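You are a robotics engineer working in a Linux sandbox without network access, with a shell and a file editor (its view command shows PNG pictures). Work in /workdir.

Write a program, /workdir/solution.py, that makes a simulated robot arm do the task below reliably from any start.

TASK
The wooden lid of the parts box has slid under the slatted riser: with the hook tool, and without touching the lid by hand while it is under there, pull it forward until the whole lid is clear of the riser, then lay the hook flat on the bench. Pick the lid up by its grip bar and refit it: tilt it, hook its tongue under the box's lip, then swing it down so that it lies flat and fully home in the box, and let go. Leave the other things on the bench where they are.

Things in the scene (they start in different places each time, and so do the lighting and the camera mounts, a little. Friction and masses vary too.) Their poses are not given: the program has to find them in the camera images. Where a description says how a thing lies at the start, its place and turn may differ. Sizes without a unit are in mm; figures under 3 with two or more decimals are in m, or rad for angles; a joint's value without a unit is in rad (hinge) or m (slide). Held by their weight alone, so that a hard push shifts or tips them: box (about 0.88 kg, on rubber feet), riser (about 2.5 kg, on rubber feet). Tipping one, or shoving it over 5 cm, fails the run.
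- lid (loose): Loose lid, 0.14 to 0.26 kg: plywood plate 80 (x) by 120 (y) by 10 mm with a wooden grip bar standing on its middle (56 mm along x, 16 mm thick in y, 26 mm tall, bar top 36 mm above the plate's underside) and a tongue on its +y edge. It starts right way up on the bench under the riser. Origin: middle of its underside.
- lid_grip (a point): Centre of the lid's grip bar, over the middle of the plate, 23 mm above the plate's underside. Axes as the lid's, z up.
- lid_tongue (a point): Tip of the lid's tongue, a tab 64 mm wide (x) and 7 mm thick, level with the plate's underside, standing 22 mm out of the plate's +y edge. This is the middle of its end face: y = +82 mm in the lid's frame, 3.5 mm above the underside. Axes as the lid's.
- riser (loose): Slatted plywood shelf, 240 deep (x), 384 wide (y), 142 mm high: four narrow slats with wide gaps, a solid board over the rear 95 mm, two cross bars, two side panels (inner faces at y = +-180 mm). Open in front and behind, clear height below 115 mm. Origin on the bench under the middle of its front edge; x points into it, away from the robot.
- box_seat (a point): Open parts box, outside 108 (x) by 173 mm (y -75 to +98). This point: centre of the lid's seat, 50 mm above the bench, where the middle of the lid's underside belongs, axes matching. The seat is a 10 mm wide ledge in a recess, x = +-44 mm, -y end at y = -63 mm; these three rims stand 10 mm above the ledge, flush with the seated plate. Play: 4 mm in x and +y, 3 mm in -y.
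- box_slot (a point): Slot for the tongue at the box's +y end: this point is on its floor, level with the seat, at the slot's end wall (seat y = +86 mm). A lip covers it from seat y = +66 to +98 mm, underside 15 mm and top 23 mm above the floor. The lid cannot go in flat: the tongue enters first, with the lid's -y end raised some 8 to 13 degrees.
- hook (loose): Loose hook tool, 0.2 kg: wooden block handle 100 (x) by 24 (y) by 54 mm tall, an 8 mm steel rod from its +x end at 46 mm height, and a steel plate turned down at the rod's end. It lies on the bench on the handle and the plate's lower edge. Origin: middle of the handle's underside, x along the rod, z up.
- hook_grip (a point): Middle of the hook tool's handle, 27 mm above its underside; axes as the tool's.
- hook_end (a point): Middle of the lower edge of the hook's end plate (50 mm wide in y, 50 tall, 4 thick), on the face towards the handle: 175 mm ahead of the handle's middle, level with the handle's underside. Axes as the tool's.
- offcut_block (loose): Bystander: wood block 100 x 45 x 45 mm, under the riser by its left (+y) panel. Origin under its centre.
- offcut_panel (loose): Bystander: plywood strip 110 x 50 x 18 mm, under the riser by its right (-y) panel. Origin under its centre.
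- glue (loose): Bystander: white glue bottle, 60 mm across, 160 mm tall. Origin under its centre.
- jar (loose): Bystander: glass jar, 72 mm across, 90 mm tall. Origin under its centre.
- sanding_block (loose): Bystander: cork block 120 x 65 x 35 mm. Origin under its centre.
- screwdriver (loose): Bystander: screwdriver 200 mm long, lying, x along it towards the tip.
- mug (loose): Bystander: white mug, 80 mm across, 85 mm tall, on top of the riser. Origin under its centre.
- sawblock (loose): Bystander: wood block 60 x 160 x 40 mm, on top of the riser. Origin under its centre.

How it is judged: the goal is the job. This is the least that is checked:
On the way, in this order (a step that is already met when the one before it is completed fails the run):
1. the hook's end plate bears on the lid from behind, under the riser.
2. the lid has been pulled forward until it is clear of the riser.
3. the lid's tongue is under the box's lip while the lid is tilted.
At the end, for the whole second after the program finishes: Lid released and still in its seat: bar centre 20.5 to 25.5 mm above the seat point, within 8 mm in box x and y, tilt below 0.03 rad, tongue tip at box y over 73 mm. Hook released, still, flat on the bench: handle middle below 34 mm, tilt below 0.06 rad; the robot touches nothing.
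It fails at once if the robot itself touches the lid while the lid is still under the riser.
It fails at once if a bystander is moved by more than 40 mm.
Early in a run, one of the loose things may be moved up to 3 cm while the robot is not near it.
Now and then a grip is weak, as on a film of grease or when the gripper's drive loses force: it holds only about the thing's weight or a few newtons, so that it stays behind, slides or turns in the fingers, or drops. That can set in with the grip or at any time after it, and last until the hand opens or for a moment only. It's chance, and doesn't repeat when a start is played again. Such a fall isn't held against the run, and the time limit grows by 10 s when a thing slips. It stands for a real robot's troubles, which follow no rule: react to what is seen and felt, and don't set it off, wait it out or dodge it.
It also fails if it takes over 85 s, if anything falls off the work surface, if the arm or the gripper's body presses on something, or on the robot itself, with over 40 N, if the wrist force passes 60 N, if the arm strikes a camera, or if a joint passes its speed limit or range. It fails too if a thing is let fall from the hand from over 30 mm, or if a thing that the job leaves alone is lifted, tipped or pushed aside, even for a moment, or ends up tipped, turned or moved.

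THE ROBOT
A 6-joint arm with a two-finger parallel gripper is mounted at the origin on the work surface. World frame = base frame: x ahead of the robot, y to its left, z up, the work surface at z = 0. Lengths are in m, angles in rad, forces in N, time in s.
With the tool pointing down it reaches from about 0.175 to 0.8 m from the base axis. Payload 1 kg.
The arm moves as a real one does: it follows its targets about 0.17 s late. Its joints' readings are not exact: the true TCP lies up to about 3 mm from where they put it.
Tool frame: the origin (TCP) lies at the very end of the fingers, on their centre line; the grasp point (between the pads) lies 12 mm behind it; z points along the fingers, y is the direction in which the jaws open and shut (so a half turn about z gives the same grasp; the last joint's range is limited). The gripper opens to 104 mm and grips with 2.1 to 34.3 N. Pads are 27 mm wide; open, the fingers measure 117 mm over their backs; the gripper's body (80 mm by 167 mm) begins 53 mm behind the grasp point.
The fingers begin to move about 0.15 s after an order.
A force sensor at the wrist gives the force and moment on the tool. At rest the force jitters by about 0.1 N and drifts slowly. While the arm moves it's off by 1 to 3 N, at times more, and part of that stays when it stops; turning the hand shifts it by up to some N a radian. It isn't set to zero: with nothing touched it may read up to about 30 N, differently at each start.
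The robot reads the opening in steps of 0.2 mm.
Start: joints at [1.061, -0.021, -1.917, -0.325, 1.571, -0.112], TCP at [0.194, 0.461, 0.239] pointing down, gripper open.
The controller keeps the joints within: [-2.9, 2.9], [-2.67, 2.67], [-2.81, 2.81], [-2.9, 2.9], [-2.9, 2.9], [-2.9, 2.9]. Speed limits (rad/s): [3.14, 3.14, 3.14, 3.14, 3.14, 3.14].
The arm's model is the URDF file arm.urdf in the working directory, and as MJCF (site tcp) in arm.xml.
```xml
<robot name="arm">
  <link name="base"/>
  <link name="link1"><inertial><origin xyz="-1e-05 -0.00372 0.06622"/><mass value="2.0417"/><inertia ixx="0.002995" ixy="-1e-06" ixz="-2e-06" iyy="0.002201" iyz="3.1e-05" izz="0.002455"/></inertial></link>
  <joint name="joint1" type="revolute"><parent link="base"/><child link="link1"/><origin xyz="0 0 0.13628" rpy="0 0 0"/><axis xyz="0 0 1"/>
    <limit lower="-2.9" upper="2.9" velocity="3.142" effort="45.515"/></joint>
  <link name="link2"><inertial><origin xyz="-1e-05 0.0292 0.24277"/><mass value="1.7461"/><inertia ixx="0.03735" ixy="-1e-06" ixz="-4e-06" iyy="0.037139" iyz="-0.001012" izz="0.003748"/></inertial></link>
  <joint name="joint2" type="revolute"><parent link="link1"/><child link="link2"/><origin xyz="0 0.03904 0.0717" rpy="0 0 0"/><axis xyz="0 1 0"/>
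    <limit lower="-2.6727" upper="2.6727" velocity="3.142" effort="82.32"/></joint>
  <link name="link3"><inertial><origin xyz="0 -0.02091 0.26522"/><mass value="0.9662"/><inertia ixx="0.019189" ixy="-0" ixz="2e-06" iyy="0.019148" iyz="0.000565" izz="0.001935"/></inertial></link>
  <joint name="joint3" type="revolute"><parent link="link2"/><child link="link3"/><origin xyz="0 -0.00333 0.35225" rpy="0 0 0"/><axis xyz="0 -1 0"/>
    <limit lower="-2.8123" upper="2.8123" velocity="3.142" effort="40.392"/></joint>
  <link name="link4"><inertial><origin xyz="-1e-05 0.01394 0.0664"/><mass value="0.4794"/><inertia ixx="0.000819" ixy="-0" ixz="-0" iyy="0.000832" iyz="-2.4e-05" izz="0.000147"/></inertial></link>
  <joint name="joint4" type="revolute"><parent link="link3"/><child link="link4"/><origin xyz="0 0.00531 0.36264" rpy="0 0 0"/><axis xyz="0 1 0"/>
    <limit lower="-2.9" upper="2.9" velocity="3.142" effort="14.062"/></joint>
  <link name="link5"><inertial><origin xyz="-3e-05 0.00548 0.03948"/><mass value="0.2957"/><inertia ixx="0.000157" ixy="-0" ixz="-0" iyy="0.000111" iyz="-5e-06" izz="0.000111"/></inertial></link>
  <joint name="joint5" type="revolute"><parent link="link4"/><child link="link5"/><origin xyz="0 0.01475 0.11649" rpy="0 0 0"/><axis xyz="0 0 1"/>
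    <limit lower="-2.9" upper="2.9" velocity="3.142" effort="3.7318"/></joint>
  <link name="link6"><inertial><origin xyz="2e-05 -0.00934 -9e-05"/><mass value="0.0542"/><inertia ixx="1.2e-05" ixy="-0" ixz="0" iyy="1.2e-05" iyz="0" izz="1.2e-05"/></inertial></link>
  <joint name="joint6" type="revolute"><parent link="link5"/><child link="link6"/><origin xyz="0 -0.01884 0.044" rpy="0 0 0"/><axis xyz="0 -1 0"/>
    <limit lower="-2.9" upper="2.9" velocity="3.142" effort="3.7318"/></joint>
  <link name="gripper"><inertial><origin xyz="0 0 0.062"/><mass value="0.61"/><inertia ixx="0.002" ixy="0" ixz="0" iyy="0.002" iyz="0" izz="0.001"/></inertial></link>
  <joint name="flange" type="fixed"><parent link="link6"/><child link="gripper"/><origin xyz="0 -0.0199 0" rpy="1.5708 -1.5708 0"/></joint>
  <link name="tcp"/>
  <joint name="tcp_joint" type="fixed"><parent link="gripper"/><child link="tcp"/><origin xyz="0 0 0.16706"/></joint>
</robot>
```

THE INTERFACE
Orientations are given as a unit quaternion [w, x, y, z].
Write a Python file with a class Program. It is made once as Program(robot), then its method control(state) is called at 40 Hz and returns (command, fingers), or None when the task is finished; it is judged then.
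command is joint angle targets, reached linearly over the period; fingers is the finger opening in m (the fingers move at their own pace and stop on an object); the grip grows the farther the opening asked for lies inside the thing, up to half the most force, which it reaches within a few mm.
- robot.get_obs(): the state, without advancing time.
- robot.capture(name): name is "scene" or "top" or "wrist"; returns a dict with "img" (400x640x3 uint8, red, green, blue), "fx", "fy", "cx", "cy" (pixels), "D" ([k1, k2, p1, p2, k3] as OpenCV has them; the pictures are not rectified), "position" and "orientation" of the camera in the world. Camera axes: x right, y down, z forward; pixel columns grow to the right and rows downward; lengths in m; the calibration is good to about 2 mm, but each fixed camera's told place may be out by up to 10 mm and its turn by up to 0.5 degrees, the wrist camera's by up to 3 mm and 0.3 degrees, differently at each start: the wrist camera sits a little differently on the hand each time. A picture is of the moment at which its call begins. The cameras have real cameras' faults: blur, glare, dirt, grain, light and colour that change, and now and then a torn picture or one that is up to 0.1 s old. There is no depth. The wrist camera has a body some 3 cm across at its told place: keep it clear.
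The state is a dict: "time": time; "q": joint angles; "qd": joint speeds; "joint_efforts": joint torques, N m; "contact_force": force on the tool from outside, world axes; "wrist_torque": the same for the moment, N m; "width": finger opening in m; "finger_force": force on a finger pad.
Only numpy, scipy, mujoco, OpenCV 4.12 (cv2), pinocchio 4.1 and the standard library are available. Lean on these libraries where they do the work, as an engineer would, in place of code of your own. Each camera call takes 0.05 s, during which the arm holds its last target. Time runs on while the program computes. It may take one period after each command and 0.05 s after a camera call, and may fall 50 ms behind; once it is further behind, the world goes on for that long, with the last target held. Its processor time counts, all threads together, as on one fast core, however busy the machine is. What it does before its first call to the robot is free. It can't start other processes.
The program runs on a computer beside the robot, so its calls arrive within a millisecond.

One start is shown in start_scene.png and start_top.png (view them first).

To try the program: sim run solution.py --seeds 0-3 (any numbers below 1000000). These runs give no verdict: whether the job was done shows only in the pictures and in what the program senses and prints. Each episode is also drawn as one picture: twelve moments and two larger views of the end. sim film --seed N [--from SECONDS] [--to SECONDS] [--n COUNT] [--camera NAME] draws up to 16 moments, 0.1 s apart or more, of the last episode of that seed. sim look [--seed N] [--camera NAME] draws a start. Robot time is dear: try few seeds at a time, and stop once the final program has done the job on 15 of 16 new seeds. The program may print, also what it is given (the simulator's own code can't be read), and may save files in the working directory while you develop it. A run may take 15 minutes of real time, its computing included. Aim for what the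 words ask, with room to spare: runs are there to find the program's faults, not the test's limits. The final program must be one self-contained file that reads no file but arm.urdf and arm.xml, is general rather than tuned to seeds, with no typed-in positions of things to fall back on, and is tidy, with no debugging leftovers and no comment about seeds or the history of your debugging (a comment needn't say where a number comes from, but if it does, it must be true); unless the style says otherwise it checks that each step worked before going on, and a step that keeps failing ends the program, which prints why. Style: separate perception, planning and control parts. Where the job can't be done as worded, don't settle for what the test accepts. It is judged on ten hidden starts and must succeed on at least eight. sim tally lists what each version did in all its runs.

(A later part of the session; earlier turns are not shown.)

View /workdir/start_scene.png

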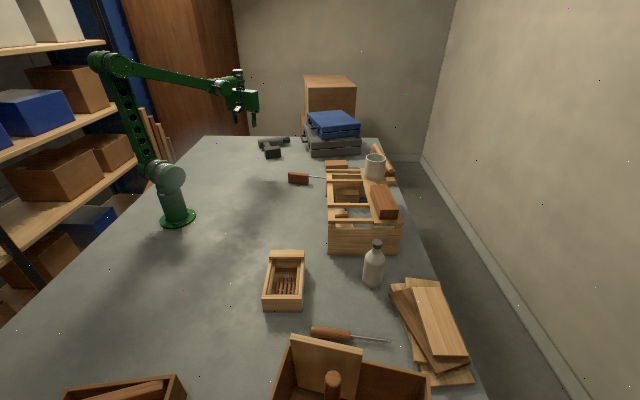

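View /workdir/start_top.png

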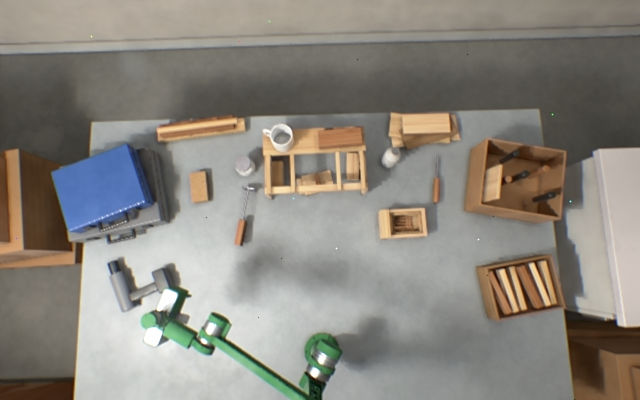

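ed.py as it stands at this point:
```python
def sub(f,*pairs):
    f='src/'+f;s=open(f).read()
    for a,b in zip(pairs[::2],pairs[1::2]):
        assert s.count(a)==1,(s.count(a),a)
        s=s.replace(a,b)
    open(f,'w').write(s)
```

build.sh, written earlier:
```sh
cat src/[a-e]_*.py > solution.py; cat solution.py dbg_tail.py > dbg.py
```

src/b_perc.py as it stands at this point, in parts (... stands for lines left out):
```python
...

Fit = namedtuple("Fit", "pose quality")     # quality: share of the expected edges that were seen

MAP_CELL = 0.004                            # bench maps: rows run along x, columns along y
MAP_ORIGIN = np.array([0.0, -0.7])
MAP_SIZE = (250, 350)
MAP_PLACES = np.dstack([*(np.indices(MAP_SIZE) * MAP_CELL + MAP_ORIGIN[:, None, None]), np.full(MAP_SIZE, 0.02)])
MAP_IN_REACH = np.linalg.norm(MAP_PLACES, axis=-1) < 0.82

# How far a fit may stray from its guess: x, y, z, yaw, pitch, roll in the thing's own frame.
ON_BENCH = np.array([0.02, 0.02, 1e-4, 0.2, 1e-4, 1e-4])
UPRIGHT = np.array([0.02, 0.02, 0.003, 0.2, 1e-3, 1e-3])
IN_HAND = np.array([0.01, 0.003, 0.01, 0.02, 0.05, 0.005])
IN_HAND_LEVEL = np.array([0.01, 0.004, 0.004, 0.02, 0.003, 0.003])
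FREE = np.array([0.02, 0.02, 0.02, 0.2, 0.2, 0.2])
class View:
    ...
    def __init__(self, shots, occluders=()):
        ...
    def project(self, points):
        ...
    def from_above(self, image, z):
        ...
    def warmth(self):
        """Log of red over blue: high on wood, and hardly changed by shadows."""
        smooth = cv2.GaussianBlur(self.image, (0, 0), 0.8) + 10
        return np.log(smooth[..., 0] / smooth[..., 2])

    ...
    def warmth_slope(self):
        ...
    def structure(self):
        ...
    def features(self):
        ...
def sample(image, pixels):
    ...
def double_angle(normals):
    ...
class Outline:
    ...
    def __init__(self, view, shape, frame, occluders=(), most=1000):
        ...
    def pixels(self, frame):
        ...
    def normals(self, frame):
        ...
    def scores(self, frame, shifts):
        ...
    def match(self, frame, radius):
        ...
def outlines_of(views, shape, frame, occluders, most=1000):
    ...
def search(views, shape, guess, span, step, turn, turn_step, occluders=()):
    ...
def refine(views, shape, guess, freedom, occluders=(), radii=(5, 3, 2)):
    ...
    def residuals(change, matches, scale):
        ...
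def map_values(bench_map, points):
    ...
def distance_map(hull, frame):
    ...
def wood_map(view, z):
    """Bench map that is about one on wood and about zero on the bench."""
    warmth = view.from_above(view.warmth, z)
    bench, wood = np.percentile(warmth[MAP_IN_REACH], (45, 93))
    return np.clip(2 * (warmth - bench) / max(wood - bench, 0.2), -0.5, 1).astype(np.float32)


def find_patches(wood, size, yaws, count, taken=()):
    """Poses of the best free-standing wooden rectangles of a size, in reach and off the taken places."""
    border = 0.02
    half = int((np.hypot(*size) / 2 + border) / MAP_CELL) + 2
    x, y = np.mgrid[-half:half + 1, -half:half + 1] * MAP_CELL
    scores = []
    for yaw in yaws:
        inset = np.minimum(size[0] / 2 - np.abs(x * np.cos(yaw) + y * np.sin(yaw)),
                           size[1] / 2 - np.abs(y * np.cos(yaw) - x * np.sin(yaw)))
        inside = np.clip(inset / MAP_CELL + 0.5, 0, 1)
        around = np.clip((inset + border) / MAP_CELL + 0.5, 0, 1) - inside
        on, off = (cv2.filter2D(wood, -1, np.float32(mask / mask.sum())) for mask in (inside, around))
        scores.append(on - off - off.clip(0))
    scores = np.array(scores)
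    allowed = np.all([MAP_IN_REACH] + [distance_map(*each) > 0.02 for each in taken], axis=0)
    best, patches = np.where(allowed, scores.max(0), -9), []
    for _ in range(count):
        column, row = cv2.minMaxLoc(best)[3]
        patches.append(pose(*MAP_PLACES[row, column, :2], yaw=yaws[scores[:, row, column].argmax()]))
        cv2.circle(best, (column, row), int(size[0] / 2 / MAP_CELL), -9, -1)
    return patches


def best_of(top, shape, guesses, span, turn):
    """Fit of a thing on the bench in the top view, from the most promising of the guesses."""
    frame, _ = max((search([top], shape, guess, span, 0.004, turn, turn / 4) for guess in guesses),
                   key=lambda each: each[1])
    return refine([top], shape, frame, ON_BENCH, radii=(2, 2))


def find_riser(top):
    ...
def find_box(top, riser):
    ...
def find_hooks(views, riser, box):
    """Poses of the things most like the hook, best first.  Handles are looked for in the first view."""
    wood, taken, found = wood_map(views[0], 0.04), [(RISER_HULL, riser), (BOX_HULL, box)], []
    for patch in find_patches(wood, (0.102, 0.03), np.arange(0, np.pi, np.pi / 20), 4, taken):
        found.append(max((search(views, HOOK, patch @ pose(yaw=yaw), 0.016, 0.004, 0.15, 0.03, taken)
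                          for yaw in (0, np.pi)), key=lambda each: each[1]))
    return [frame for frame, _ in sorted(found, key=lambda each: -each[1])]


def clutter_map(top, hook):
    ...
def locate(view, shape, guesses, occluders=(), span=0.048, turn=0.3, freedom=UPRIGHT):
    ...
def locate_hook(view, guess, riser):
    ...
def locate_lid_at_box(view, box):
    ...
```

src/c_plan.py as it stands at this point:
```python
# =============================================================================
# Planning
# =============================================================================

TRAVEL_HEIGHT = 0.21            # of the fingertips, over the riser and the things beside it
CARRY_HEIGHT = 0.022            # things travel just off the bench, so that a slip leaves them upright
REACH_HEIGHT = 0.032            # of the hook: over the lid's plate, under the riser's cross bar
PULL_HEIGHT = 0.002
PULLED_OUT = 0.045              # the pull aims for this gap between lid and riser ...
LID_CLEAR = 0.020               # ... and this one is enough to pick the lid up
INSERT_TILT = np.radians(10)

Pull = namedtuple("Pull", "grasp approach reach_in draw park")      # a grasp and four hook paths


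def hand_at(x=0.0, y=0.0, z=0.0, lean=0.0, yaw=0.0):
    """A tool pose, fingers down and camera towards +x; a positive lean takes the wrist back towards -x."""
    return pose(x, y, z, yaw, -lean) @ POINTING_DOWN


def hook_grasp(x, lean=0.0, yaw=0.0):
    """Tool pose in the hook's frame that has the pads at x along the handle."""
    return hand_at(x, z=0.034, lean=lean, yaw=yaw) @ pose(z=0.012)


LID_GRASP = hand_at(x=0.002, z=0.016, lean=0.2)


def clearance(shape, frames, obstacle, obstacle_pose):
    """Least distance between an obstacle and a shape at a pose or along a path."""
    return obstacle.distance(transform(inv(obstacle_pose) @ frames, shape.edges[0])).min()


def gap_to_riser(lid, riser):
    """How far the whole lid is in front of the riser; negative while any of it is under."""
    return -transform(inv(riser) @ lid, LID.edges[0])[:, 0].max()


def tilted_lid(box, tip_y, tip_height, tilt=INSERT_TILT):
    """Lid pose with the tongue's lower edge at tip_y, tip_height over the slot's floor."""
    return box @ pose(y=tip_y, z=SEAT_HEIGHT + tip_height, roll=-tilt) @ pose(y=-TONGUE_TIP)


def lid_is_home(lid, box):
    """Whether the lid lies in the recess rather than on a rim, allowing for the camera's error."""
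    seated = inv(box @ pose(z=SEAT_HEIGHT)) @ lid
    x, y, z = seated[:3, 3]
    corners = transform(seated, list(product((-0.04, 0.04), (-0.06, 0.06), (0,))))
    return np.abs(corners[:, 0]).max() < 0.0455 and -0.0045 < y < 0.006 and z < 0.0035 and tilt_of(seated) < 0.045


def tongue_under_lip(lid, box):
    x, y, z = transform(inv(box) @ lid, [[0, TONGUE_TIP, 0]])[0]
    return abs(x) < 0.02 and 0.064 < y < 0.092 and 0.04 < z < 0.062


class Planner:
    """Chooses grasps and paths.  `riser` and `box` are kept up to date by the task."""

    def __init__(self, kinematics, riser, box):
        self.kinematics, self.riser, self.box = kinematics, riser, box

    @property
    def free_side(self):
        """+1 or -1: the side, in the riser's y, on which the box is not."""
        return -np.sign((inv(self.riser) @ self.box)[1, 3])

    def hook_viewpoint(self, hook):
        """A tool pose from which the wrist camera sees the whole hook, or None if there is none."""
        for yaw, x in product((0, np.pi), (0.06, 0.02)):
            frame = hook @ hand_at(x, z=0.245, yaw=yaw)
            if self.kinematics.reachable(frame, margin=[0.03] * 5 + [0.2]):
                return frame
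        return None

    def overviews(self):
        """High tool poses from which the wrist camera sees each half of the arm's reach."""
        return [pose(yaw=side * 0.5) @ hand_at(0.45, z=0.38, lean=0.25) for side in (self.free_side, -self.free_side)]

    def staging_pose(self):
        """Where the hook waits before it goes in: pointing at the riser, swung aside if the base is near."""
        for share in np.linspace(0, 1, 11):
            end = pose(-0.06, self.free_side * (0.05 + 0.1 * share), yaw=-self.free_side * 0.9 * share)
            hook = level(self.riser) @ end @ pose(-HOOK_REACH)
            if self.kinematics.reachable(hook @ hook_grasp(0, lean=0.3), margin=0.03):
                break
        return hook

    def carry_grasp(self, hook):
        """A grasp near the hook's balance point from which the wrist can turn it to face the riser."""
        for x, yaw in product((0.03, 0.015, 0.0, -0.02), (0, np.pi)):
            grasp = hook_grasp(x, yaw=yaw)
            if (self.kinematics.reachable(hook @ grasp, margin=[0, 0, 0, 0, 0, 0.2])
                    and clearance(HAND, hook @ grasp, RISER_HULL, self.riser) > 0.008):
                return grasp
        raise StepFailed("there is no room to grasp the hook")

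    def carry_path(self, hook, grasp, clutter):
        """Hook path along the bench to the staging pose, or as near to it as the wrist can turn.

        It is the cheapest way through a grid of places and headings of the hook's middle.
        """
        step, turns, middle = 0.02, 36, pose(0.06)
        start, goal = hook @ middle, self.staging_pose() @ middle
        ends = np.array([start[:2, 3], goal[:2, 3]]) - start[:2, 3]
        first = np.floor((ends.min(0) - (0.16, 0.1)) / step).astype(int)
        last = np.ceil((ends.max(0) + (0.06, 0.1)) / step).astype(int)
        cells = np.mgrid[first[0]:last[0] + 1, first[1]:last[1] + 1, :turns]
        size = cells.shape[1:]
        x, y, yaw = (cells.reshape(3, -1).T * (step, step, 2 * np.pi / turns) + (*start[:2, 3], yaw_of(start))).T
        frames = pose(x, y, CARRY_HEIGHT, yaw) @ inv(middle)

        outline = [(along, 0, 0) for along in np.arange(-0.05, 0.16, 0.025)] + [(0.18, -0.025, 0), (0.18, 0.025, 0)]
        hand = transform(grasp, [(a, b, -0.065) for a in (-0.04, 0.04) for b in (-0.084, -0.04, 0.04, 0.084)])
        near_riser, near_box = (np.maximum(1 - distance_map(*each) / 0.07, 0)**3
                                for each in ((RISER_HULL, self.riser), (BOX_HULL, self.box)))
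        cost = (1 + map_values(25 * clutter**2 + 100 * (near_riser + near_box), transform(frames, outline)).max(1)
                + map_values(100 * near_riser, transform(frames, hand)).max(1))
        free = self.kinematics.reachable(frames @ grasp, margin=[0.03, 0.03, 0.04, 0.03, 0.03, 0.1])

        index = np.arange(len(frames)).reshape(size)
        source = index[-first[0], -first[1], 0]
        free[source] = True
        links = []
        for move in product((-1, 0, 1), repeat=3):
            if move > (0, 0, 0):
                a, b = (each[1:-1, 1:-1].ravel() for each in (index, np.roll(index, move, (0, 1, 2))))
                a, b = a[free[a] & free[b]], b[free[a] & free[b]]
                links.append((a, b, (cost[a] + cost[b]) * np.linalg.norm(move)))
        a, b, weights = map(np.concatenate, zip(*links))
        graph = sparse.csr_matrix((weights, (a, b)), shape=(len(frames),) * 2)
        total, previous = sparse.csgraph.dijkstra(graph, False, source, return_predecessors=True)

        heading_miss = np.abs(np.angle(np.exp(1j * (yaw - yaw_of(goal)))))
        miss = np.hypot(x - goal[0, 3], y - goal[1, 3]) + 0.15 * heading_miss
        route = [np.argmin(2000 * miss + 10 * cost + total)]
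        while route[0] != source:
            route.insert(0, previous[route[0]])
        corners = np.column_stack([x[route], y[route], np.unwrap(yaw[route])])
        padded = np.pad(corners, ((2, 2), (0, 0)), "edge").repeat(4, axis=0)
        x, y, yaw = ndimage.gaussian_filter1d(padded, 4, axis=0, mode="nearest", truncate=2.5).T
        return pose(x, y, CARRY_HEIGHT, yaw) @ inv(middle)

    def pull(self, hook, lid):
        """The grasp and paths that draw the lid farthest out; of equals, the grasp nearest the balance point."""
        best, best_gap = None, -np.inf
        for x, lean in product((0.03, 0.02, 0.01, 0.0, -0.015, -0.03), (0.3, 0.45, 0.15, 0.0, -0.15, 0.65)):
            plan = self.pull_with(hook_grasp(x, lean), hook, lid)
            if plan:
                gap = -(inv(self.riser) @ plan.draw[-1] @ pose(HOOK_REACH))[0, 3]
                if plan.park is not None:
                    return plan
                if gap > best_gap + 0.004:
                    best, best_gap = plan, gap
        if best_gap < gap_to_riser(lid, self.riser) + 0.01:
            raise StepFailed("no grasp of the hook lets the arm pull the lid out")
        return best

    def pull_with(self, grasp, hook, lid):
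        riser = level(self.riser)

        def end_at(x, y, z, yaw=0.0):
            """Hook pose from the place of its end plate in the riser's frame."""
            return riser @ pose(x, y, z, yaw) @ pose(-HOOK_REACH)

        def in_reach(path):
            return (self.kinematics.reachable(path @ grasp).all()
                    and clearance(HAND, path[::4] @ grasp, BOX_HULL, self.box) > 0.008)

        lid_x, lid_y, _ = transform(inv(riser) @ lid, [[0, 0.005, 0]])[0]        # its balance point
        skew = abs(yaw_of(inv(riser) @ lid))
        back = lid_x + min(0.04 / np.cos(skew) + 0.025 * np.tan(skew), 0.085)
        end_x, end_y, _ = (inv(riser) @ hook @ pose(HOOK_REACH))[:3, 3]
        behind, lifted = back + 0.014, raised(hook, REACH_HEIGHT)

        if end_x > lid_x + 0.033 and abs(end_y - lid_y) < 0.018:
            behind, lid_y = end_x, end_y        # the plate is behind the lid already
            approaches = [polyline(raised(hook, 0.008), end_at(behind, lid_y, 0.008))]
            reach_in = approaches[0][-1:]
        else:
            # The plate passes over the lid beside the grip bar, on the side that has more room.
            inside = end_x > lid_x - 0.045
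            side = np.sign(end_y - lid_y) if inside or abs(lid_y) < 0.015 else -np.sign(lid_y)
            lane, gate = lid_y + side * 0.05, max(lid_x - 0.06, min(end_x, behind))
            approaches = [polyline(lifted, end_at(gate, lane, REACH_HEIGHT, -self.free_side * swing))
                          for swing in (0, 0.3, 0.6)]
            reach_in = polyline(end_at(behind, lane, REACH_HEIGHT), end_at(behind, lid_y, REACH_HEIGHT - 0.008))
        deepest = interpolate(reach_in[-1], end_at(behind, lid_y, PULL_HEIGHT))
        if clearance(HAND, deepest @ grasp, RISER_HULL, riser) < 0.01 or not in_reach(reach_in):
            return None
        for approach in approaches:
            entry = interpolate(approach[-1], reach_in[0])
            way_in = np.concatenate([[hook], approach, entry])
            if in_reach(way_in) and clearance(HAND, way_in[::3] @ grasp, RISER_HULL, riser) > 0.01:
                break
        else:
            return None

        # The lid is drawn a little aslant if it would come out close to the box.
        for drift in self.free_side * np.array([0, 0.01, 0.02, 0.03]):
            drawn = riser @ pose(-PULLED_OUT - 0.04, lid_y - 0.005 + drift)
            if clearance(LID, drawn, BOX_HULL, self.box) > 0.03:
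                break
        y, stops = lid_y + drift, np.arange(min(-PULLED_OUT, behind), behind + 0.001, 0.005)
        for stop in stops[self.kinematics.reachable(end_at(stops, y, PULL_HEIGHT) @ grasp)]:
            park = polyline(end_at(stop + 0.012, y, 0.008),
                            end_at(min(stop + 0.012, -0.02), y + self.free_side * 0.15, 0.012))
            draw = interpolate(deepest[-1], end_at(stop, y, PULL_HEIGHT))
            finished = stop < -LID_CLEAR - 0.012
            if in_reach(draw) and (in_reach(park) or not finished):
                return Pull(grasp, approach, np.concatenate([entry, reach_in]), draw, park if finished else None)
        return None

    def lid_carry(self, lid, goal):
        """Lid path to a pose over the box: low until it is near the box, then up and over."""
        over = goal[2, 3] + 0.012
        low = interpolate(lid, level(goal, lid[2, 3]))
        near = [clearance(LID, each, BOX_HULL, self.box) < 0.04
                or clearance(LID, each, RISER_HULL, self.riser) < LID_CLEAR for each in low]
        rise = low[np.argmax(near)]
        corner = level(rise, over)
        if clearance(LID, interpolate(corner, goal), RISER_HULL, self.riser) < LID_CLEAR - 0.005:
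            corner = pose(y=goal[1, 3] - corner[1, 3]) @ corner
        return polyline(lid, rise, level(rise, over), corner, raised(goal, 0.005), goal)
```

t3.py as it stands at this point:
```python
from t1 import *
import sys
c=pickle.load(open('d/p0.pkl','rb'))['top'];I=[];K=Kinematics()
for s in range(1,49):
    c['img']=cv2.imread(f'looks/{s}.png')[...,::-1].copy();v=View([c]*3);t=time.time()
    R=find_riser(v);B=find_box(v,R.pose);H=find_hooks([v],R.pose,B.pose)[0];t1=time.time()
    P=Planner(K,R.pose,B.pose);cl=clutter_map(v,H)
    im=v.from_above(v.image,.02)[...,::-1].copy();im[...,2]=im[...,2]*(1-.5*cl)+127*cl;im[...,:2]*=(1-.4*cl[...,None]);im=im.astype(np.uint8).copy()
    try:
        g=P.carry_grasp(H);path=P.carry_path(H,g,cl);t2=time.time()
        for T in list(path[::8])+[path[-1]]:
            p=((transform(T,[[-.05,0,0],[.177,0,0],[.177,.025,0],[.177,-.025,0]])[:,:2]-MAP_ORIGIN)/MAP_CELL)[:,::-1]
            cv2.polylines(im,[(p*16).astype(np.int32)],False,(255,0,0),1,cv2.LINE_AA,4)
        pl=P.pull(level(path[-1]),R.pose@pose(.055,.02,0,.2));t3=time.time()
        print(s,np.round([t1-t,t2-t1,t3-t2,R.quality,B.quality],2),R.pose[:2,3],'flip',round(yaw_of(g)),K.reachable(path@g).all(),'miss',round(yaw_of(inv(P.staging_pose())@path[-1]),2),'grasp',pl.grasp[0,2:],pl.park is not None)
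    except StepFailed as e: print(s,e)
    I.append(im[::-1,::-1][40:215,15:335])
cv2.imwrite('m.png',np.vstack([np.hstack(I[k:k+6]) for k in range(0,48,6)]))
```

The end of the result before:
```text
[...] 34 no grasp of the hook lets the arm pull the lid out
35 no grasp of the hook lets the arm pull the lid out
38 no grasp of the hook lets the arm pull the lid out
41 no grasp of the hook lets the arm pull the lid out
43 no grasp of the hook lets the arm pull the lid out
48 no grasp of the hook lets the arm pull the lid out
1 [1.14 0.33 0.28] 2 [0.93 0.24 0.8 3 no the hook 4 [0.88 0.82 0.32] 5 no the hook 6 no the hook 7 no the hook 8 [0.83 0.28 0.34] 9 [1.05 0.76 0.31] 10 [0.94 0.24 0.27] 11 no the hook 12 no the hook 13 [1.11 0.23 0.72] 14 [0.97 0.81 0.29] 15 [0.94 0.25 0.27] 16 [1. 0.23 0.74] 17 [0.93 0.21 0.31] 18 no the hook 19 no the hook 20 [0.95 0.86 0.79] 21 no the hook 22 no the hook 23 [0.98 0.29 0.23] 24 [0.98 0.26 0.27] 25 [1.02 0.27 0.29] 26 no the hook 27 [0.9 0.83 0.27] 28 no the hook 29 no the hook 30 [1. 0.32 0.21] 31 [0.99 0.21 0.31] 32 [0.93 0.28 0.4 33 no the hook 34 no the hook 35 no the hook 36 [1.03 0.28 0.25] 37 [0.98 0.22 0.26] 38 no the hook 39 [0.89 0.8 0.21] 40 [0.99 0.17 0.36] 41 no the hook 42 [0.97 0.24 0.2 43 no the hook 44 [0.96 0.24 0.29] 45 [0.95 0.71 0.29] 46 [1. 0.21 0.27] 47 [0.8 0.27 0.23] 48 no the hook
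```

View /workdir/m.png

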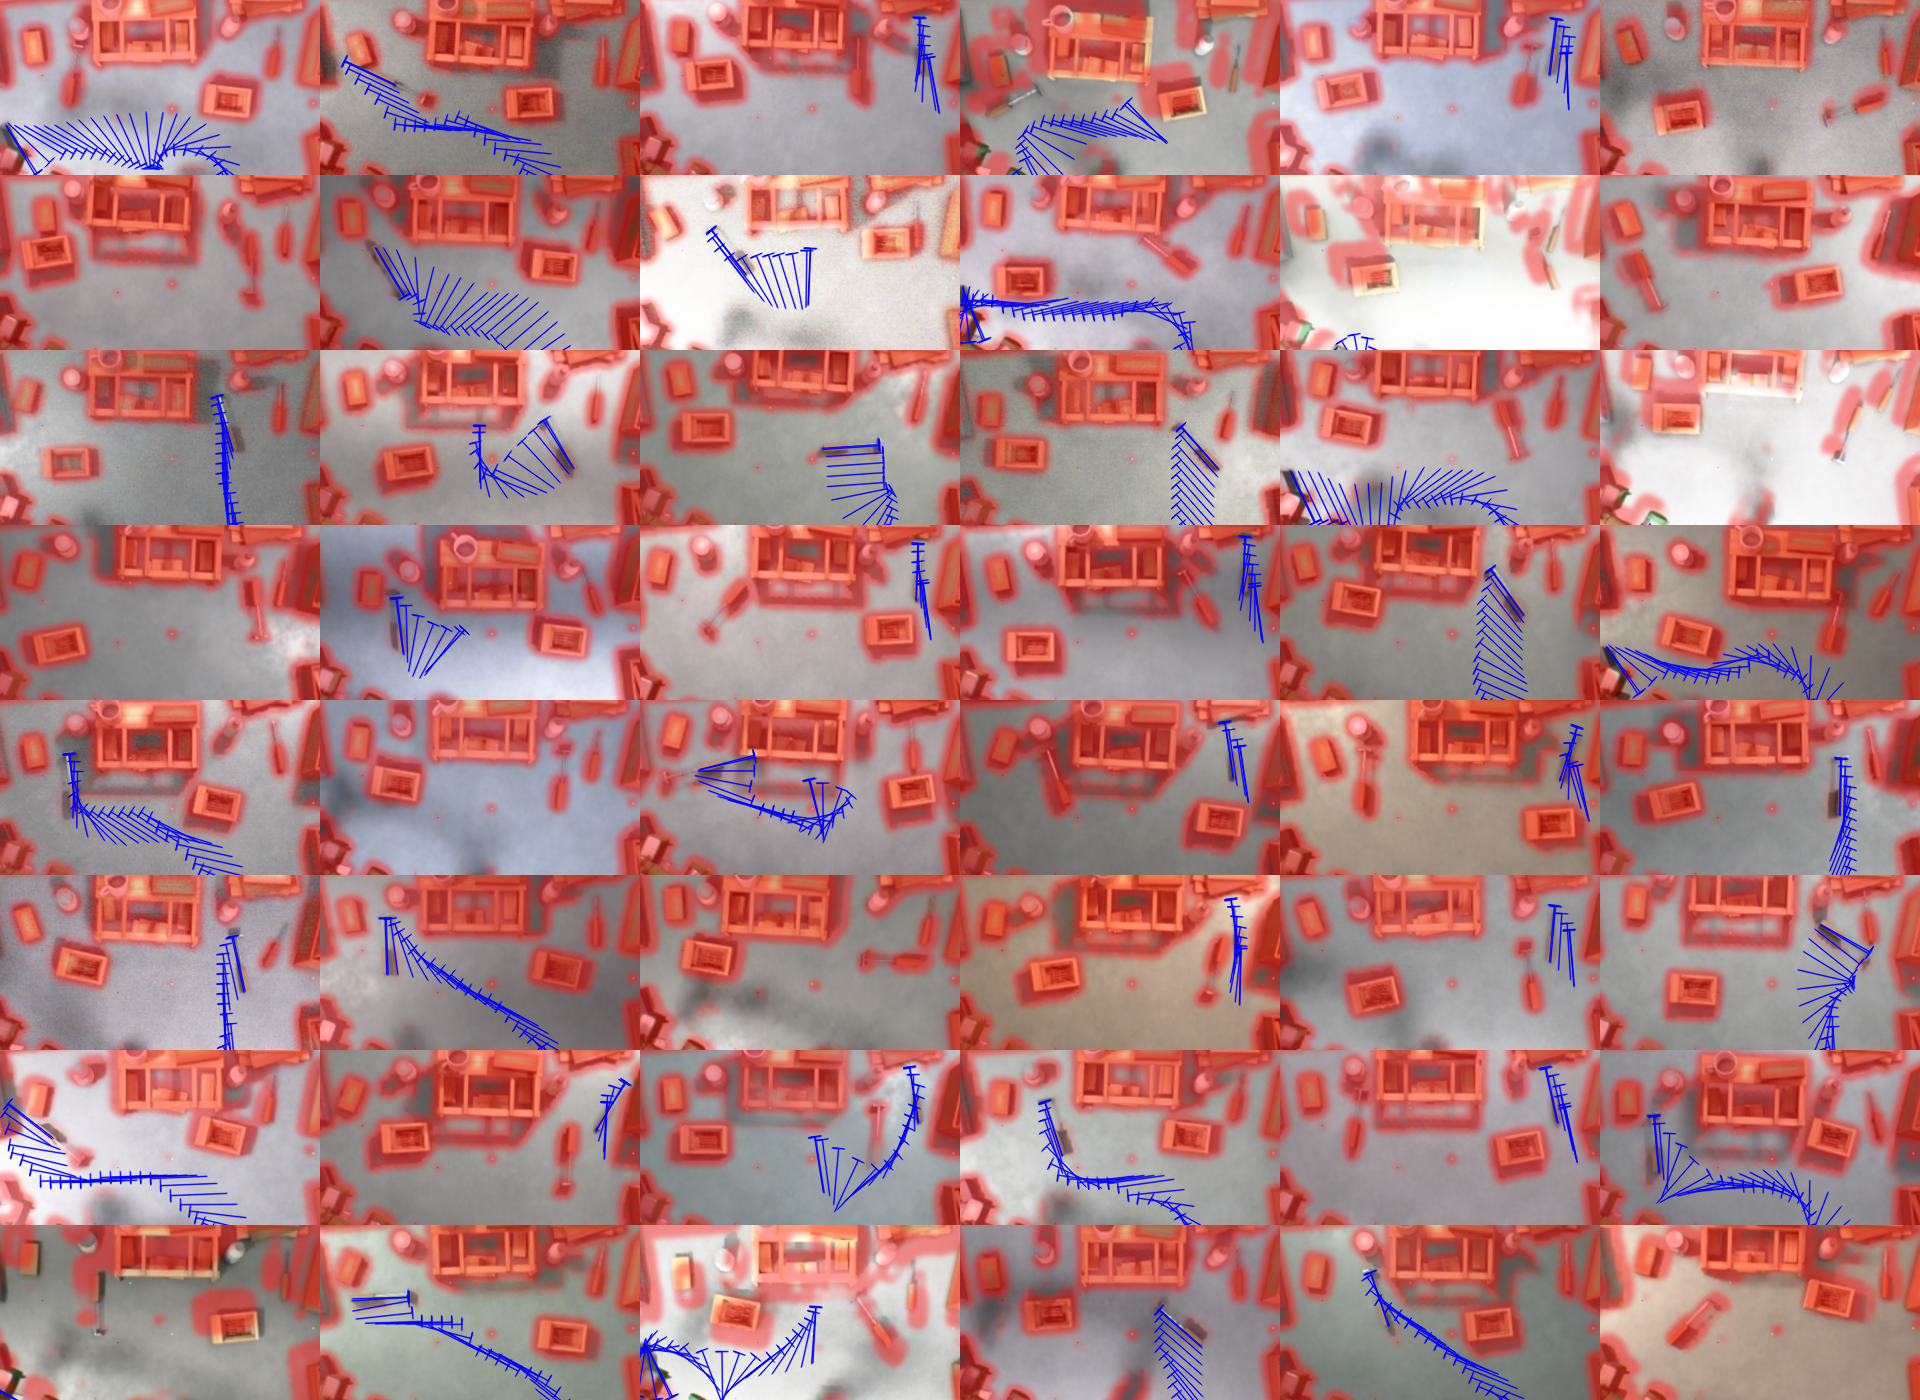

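```bash
cd /workdir; python - <<'E'
from ed import sub
sub('b_perc.py','''        on, off = (cv2.filter2D(wood, -1, np.float32(mask / mask.sum())) for mask in (inside, around))
        scores.append(on - off - off.clip(0))
''','''        scores.append(cv2.filter2D(wood, -1, np.float32(inside / inside.sum() - around / around.sum())))
''','Log of red over blue:','Log of red over green and blue:','np.log(smooth[..., 0] / smooth[..., 2])','np.log(smooth[..., 0]**2 / (smooth[..., 1] * smooth[..., 2]))',
'+ 0.05)','+ 0.06)','MAP_IN_REACH = np.linalg.norm(MAP_PLACES, axis=-1) < 0.82','MAP_IN_REACH = np.abs(np.linalg.norm(MAP_PLACES, axis=-1) - 0.53) < 0.3',
'np.clip(2 * (warmth - bench) / max(wood - bench, 0.2), -0.5, 1)','np.clip(2.5 * (warmth - bench) / max(wood - bench, 0.2), -0.3, 1)')
E
sh build.sh; python t3.py > t3.txt; grep -v flip t3.txt; awk '{print $1,$2,$5,$6}' t3.txt| xargs
```

View /workdir/m.png

```text
7 no grasp of the hook lets the arm pull the lid out
8 there is no room to grasp the hook
1 [0.79 0.82 0.77] 2 [0.69 0.87 0.8 3 [0.7 0.86 0.72] 4 [0.65 0.82 0.73] 5 [0.64 0.81 0.74] 6 [0.59 0.86 0.78] 7 no the hook 8 there room to 9 [0.6 0.56 0.41] 10 [0.63 0.82 0.77] 11 [0.68 0.81 0.73] 12 [0.62 0.84 0.74] 13 [0.62 0.83 0.72] 14 [0.65 0.81 0.82] 15 [0.66 0.85 0.81] 16 [0.67 0.8 0.74] 17 [0.72 0.83 0.8 18 [0.7 0.79 0.71] 19 [0.72 0.86 0.77] 20 [0.63 0.86 0.79] 21 [0.74 0.85 0.79] 22 [0.65 0.85 0.74] 23 [0.7 0.81 0.78] 24 [0.64 0.84 0.78] 25 [0.67 0.83 0.84] 26 [0.68 0.87 0.76] 27 [0.69 0.83 0.8 28 [0.72 0.82 0.74] 29 [0.67 0.83 0.73] 30 [0.65 0.86 0.81] 31 [0.6 0.82 0.86] 32 [0.71 0.86 0.74] 33 [0.76 0.47 0.8 34 [0.65 0.84 0.85] 35 [0.7 0.78 0.85] 36 [0.66 0.82 0.83] 37 [0.67 0.87 0.77] 38 [0.65 0.85 0.81] 39 [0.68 0.8 0.8 40 [0.6 0.84 0.75] 41 [0.69 0.84 0.78] 42 [0.61 0.82 0.72] 43 [0.64 0.79 0.79] 44 [0.62 0.82 0.77] 45 [0.61 0.71 0.77] 46 [0.66 0.86 0.77] 47 [0.77 0.82 0.82] 48 [0.71 0.81 0.74]
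```

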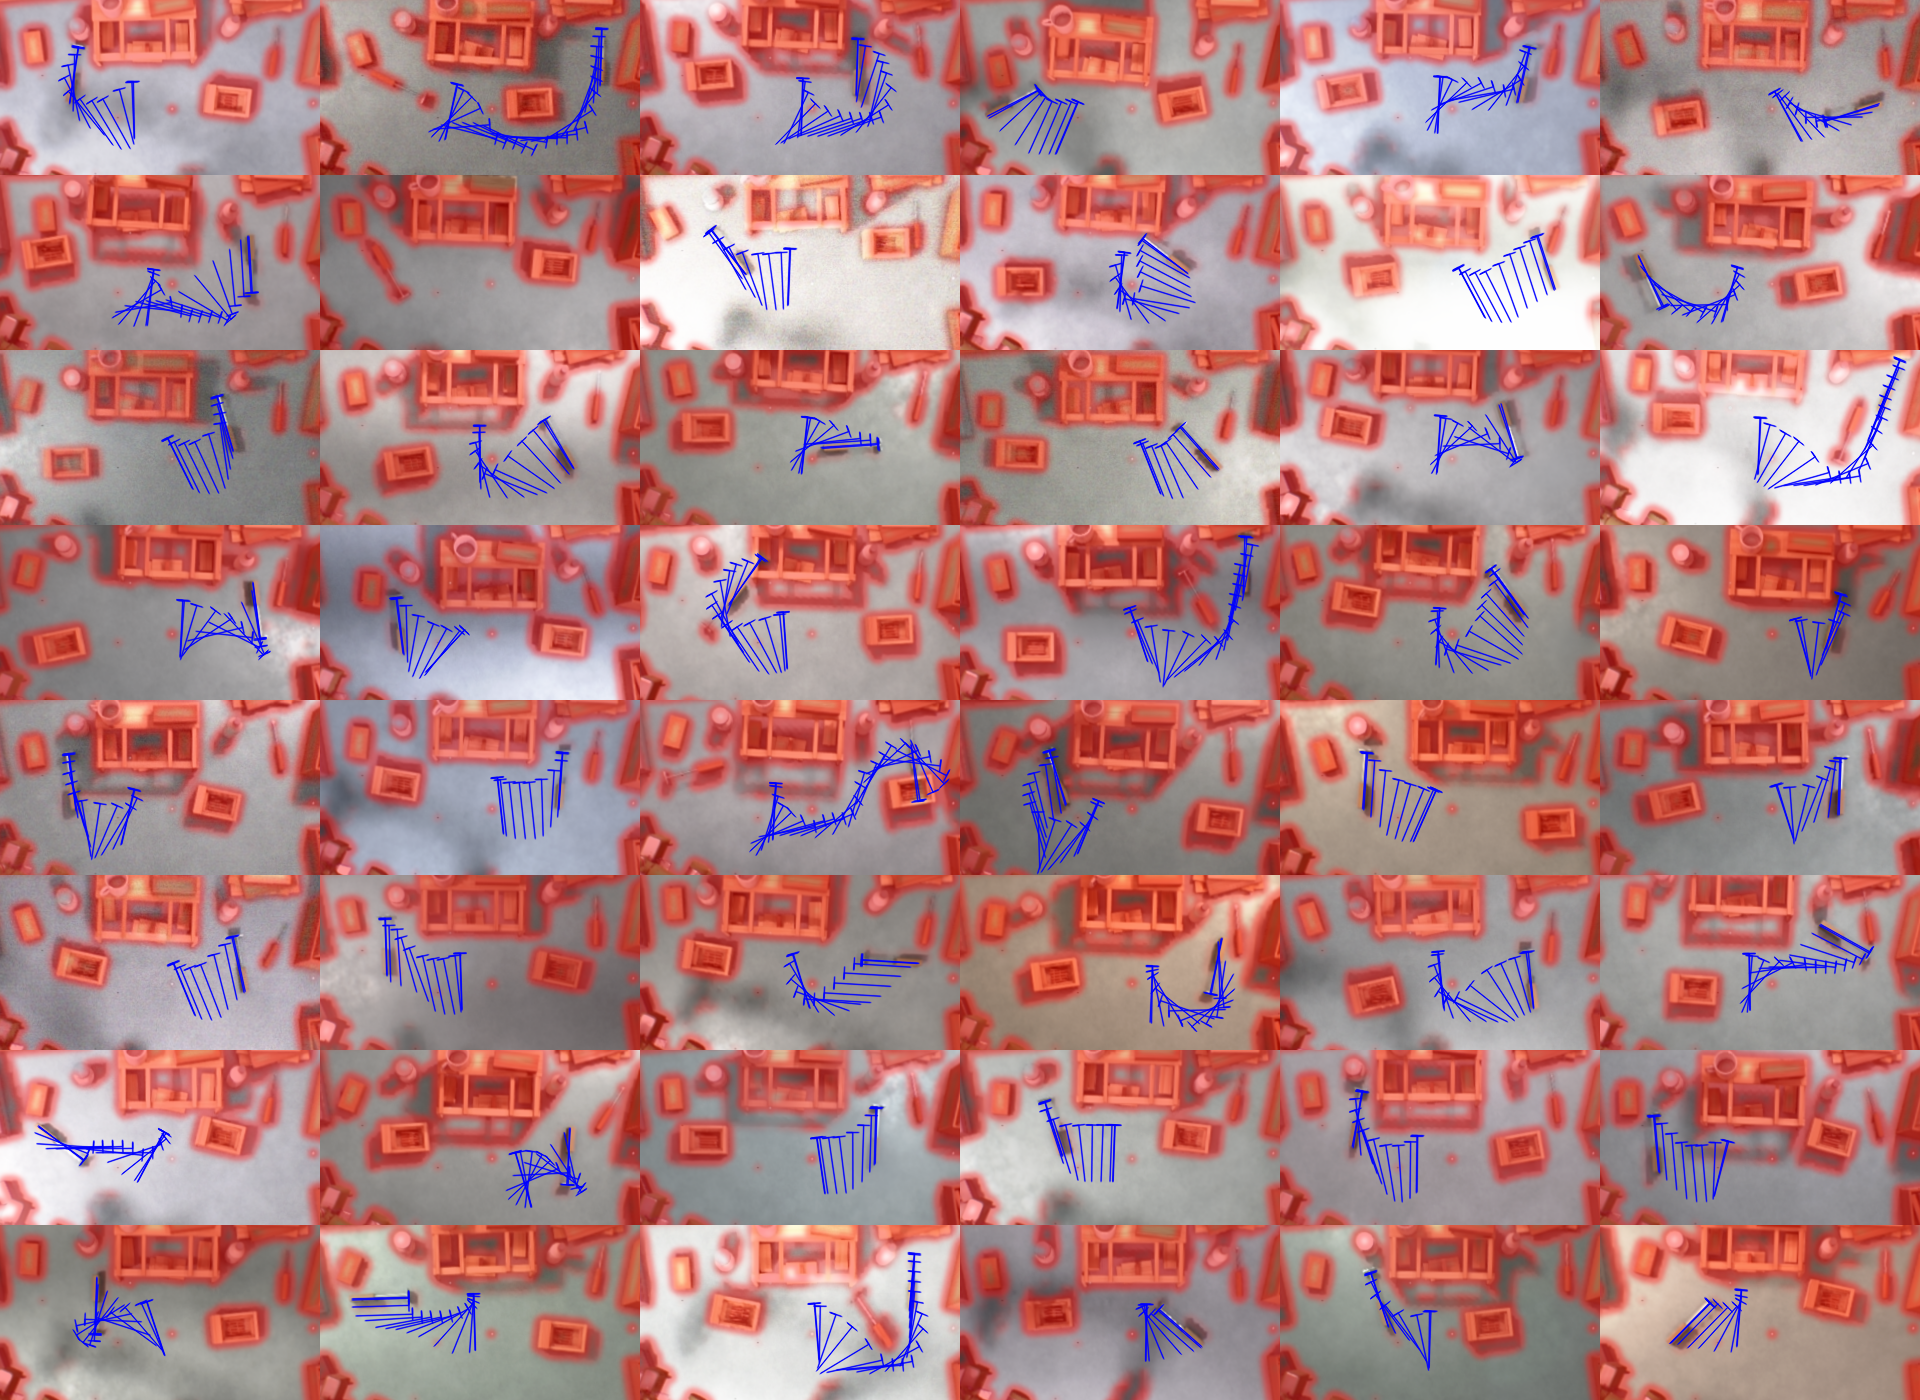

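```bash
cd /workdir; python - <<'E'
from ed import sub
sub('b_perc.py','''    frame, _ = max((search([top], shape, guess, span, 0.004, turn, turn / 4) for guess in guesses),
                   key=lambda each: each[1])
    return refine([top], shape, frame, ON_BENCH, radii=(2, 2))
''','''    for _ in range(2):
        found = [search([top], shape, guess, span, 0.004, turn, turn / 4) for guess in guesses]
        guesses = [frame for frame, _ in found]
    frame, _ = max(found, key=lambda each: each[1])
    return refine([top], shape, frame, ON_BENCH, radii=(2, 2))
''','''    for patch in find_patches(wood, (0.102, 0.03), np.arange(0, np.pi, np.pi / 20), 4, taken):
        found.append(max((search(views, HOOK, patch @ pose(yaw=yaw), 0.016, 0.004, 0.15, 0.03, taken)
                          for yaw in (0, np.pi)), key=lambda each: each[1]))
''','''    beside_rod = list(product((0.08, 0.11, 0.14, 0.17), (-0.02, 0, 0.02), (0,)))

    def rate(guess):
        """Edge agreement, less a penalty for wood where the steel rod should be."""
        frame, score = search(views, HOOK, guess, 0.016, 0.004, 0.15, 0.03, taken)
        return frame, score - 0.4 * (map_values(wood, transform(frame, beside_rod)) > 0.6).mean()

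    for patch in find_patches(wood, (0.102, 0.03), np.arange(0, np.pi, np.pi / 20), 4, taken):
        found.append(max(rate(patch), rate(patch @ pose(yaw=np.pi)), key=lambda each: each[1]))
''')
sub('c_plan.py','''        cost = (1 + map_values(25 * clutter**2 + 100 * (near_riser + near_box), transform(frames, outline)).max(1)
                + map_values(100 * near_riser, transform(frames, hand)).max(1))
''','''        abreast_of_riser = np.clip(1 + transform(inv(self.riser), MAP_PLACES)[..., 0] / 0.06, 0, 2)
        hook_cost = 25 * clutter**2 + 100 * (near_riser + near_box) + 8 * abreast_of_riser
        cost = (1 + map_values(hook_cost, transform(frames, outline)).max(1)
                + map_values(3 * clutter**2 + 100 * near_riser, transform(frames, hand)).max(1))
''')
E
sed -i "s/except StepFailed as e: print(s,e)/except StepFailed as e: print(s,e,yaw_of(inv(P.staging_pose())@path[-1]))/" t3.py
sh build.sh; python t3.py > t3.txt; grep -v flip t3.txt; awk '{print $1,$2,$5,$6}' t3.txt| xargs; grep -o 'miss.*' t3.txt | xargs
cat dbg.py > dbg2.py; cat >> dbg2.py <<'E'
_fh=find_hooks
def find_hooks(*a):
    r=_fh(*a);print([x[:2,3].round(2) for x in r]);return [r[1],r[0]]
E
sim run dbg2.py --seeds 20 & sim run dbg2.py --seeds 7; wait
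```

```text
7 no grasp of the hook lets the arm pull the lid out -0.053433399050468504
1 [0.79 0.82 0.77] 2 [0.68 0.87 0.8 3 [0.78 0.86 0.72] 4 [0.69 0.82 0.73] 5 [0.91 0.81 0.74] 6 [0.83 0.86 0.78] 7 no the hook 8 [0.78 0.85 0.74] 9 [0.89 0.52 0.68] 10 [0.71 0.82 0.77] 11 [0.76 0.81 0.73] 12 [0.91 0.84 0.74] 13 [0.72 0.84 0.72] 14 [0.85 0.8 0.82] 15 [0.78 0.85 0.81] 16 [0.83 0.8 0.74] 17 [0.8 0.83 0.8 18 [0.82 0.79 0.71] 19 [0.9 0.86 0.77] 20 [0.88 0.86 0.79] 21 [0.98 0.85 0.79] 22 [0.91 0.85 0.74] 23 [0.7 0.81 0.77] 24 [0.82 0.84 0.78] 25 [0.73 0.83 0.84] 26 [0.74 0.87 0.76] 27 [0.87 0.83 0.8 28 [0.78 0.82 0.74] 29 [0.78 0.85 0.73] 30 [0.78 0.86 0.81] 31 [0.74 0.82 0.86] 32 [0.89 0.86 0.74] 33 [0.81 0.79 0.8 34 [0.85 0.84 0.85] 35 [0.77 0.78 0.85] 36 [0.89 0.82 0.83] 37 [0.82 0.87 0.77] 38 [0.86 0.85 0.82] 39 [0.76 0.8 0.8 40 [0.73 0.84 0.75] 41 [0.72 0.84 0.78] 42 [0.75 0.82 0.72] 43 [0.75 0.79 0.79] 44 [0.79 0.82 0.77] 45 [0.86 0.71 0.74] 46 [0.94 0.86 0.77] 47 [0.85 0.82 0.82] 48 [0.82 0.81 0.74]
miss -0.01 grasp [0.435 0.0352] True miss 0.04 grasp [0.435 0.0352] True miss 0.01 grasp [0.435 0.0352] True miss -0.07 grasp [0.435 0.0352] True miss -0.02 grasp [0.435 0.0352] True miss 0.08 grasp [0.435 0.0352] True miss -0.05 grasp [0.435 0.0352] True miss -0.05 grasp [0.435 0.0352] True miss -0.06 grasp [0.435 0.0352] True miss -0.08 grasp [0.1494 0.0118] True miss 0.06 grasp [0.435 0.0352] True miss 0.12 grasp [0.435 0.0352] True miss 0.03 grasp [0.435 0.0352] True miss -0.04 grasp [0.435 0.0352] True miss 0.11 grasp [0.435 0.0352] True miss -0.02 grasp [0.435 0.0352] True miss 0.32 grasp [0.435 0.0352] True miss 0.0 grasp [0.435 0.0352] True miss -0.1 grasp [0. 0.01] False miss -0.01 grasp [0. 0.01] True miss 0.09 grasp [0.2955 0.0235] True miss -0.0 grasp [0.6052 0.0373] True miss 0.04 grasp [0.435 0.0352] True miss -0.04 grasp [0.435 0.0352] True miss 0.05 grasp [0.435 0.0352] True miss -0.04 grasp [0.435 0.0352] True miss -0.06 grasp [0. 0.01] True miss -0.05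 grasp [0.6052 0.0373] True miss 0.04 grasp [0.435 0.0352] True miss -0.01 grasp [0.435 0.0352] True miss 0.04 grasp [0.435 0.0352] True miss 0.07 grasp [0.435 0.0352] True miss -0.01 grasp [0.1494 0.0118] True miss 0.07 grasp [0.435 0.0352] True miss 0.06 grasp [0.1494 0.0118] True miss -0.32 grasp [0.435 0.0352] True miss 0.05 grasp [0.2955 0.0235] True miss -0.01 grasp [0.1494 0.0118] True miss -0.0 grasp [0.435 0.0352] True miss -0.01 grasp [0.6052 0.0373] True miss 0.05 grasp [0.435 0.0352] True miss 0.33 grasp [0.435 0.0352] True miss -0.01 grasp [0.435 0.0352] True miss 0.08 grasp [0.435 0.0352] True miss -0.02 grasp [0.435 0.0352] True miss -0.02 grasp [0.1494 0.0118] True miss -0.04 grasp [0.435 0.0352] True
seed 20: ran (56.83 s, 3.98 s of it while the program computed)
  peaks (forces smoothed over 0.04 s; joint_speed as a share of its limit): {'wrist_N': 15.75, 'joint_speed': 0.58}
  printed:
    [  0.0 s] finding the things
    [  0.0 s] bringing the hook to the riser
    [array([0.37, 0.27]), array([ 0.54, -0.5 ]), array([0.56, 0.4 ]), array([0.51, 0.39])]
    [array([0.34, 0.27]), array([0.56, 0.41]), array([0.51, 0.38]), array([0.6, 0.4])]
    [ 14.3 s] bringing the hook to the riser failed: the tool met a force of 12.4 N
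    [ 14.8 s] bringing the hook to the riser
    [array([0.35, 0.26]), array([ 0.54, -0.5 ]), array([0.51, 0.37]), array([0.62, 0.39])]
    [array([0.34, 0.27]), array([0.56, 0.41]), array([0.52, 0.38]), array([0.61, 0.4 ])]
    [ 29.5 s] bringing the hook to the riser failed: the tool met a force of 9.2 N
    [ 30.1 s] bringing the hook to the riser
    [array([0.35, 0.26]), array([0.5 , 0.39]), array([ 0.54, -0.5 ]), array([0.62, 0.39])]
    [array([0.34, 0.27]), array([0.56, 0.41]), array([0.61, 0.4 ]), array([0.52, 0.38])]
    [ 42.2 s] bringing the hook to the riser failed: the tool met a force of 10.3 N
    [ 42.8 s] bringing the hook to the riser
    [array([0.35, 0.26]), array([0.5 , 0.39]), array([ 0.54, -0.5 ]), array([0.62, 0.39])]
    [array([0.34, 0.27]), array([0.56, 0.41]), array([0.61, 0.4 ]), array([0.51, 0.38])]
    [ 54.9 s] bringing the hook to the riser failed: the tool met a force of 10.0 N
    [ 55.4 s] giving up: bringing the hook to the riser failed 4 times, last because the tool met a force of 10.0 N
    d/run_28923.pkl
seed 20 drawn, picture: /workdir/pics/film_5_20.png
1 run
seed 7: stopped at 62.84 s: the program stopped with an error, or used up its computing time (62.84 s, 4.32 s of it while the program computed)
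  peaks (forces smoothed over 0.04 s; joint_speed as a share of its limit): {'wrist_N': 1.69, 'joint_speed': 0.59}
  printed:
    Traceback (most recent call last):
      File "/workdir/dbg2.py", line 1196, in control
        s.sv=1;fn='d/run_%d.pkl'%(abs(_LOG['views'][0][0][0]['position'][0])*1e7%1e5);_pk.dump(_LOG,open(fn,'wb'));print(fn)
                                                                                      ~~~~~~~~^^^^^^^^^^^^^^^^^^^^
    OSError: [Errno 27] File too large
    [  0.0 s] finding the things
    [  0.0 s] bringing the hook to the riser
    [array([ 0.57, -0.36]), array([0.65, 0.47]), array([ 0.6 , -0.49]), array([0.72, 0.45])]
    [array([ 0.57, -0.36]), array([ 0.26, -0.6 ]), array([ 0.6 , -0.51]), array([ 0.66, -0.5 ])]
    [array([ 0.64, -0.14]), array([ 0.7 , -0.25]), array([ 0.72, -0.3 ]), array([ 0.74, -0.34])]
    [ 16.4 s] bringing the hook to the riser failed: the hook is not to be seen
    [ 16.4 s] bringing the hook to the riser
    [array([ 0.56, -0.36]), array([ 0.6 , -0.49]), array([0.66, 0.46]), array([0.7 , 0.44])]
    [array([ 0.57, -0.36]), array([ 0.52, -0.62]), array([ 0.6 , -0.51]), array([ 0.66, -0.5 ])]
    [array([ 0.64, -0.14]), array([ 0.66, -0.22]), array([ 0.72, -0.3 ]), array([ 0.74, -0.34])]
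    [ 32.1 s] bringing the hook to the riser failed: the hook is not to be seen
    [ 32.1 s] bringing the hook to the riser
    [array([ 0.56, -0.36]), array([ 0.6 , -0.49]), array([0.66, 0.47]), array([0.7 , 0.44])]
    [array([ 0.57, -0.36]), array([ 0.26, -0.6 ]), array([ 0.6 , -0.51]), array([ 0.66, -0.5 ])]
    [array([ 0.66, -0.22]), array([ 0.66, -0.15]), array([ 0.74, -0.34]), array([ 0.72, -0.3 ])]
    [ 47.4 s] bringing the hook to the riser failed: the hook is not to be seen
    [ 47.4 s] bringing the hook to the riser
    [array([ 0.56, -0.36]), array([ 0.6 , -0.49]), array([0.66, 0.47]), array([0.7 , 0.44])]
    [array([ 0.57, -0.36]), array([ 0.26, -0.6 ]), array([ 0.6 , -0.51]), array([ 0.66, -0.5 ])]
    [array([ 0.66, -0.15]), array([ 0.7 , -0.25]), array([ 0.72, -0.3 ]), array([ 0.74, -0.34])]
    [ 62.7 s] bringing the hook to the riser failed: the hook is not to be seen
    [ 62.7 s] giving up: bringing the hook to the riser failed 4 times, last because the hook is not to be seen
seed 7 drawn, picture: /workdir/pics/film_6_7.png
1 run
```

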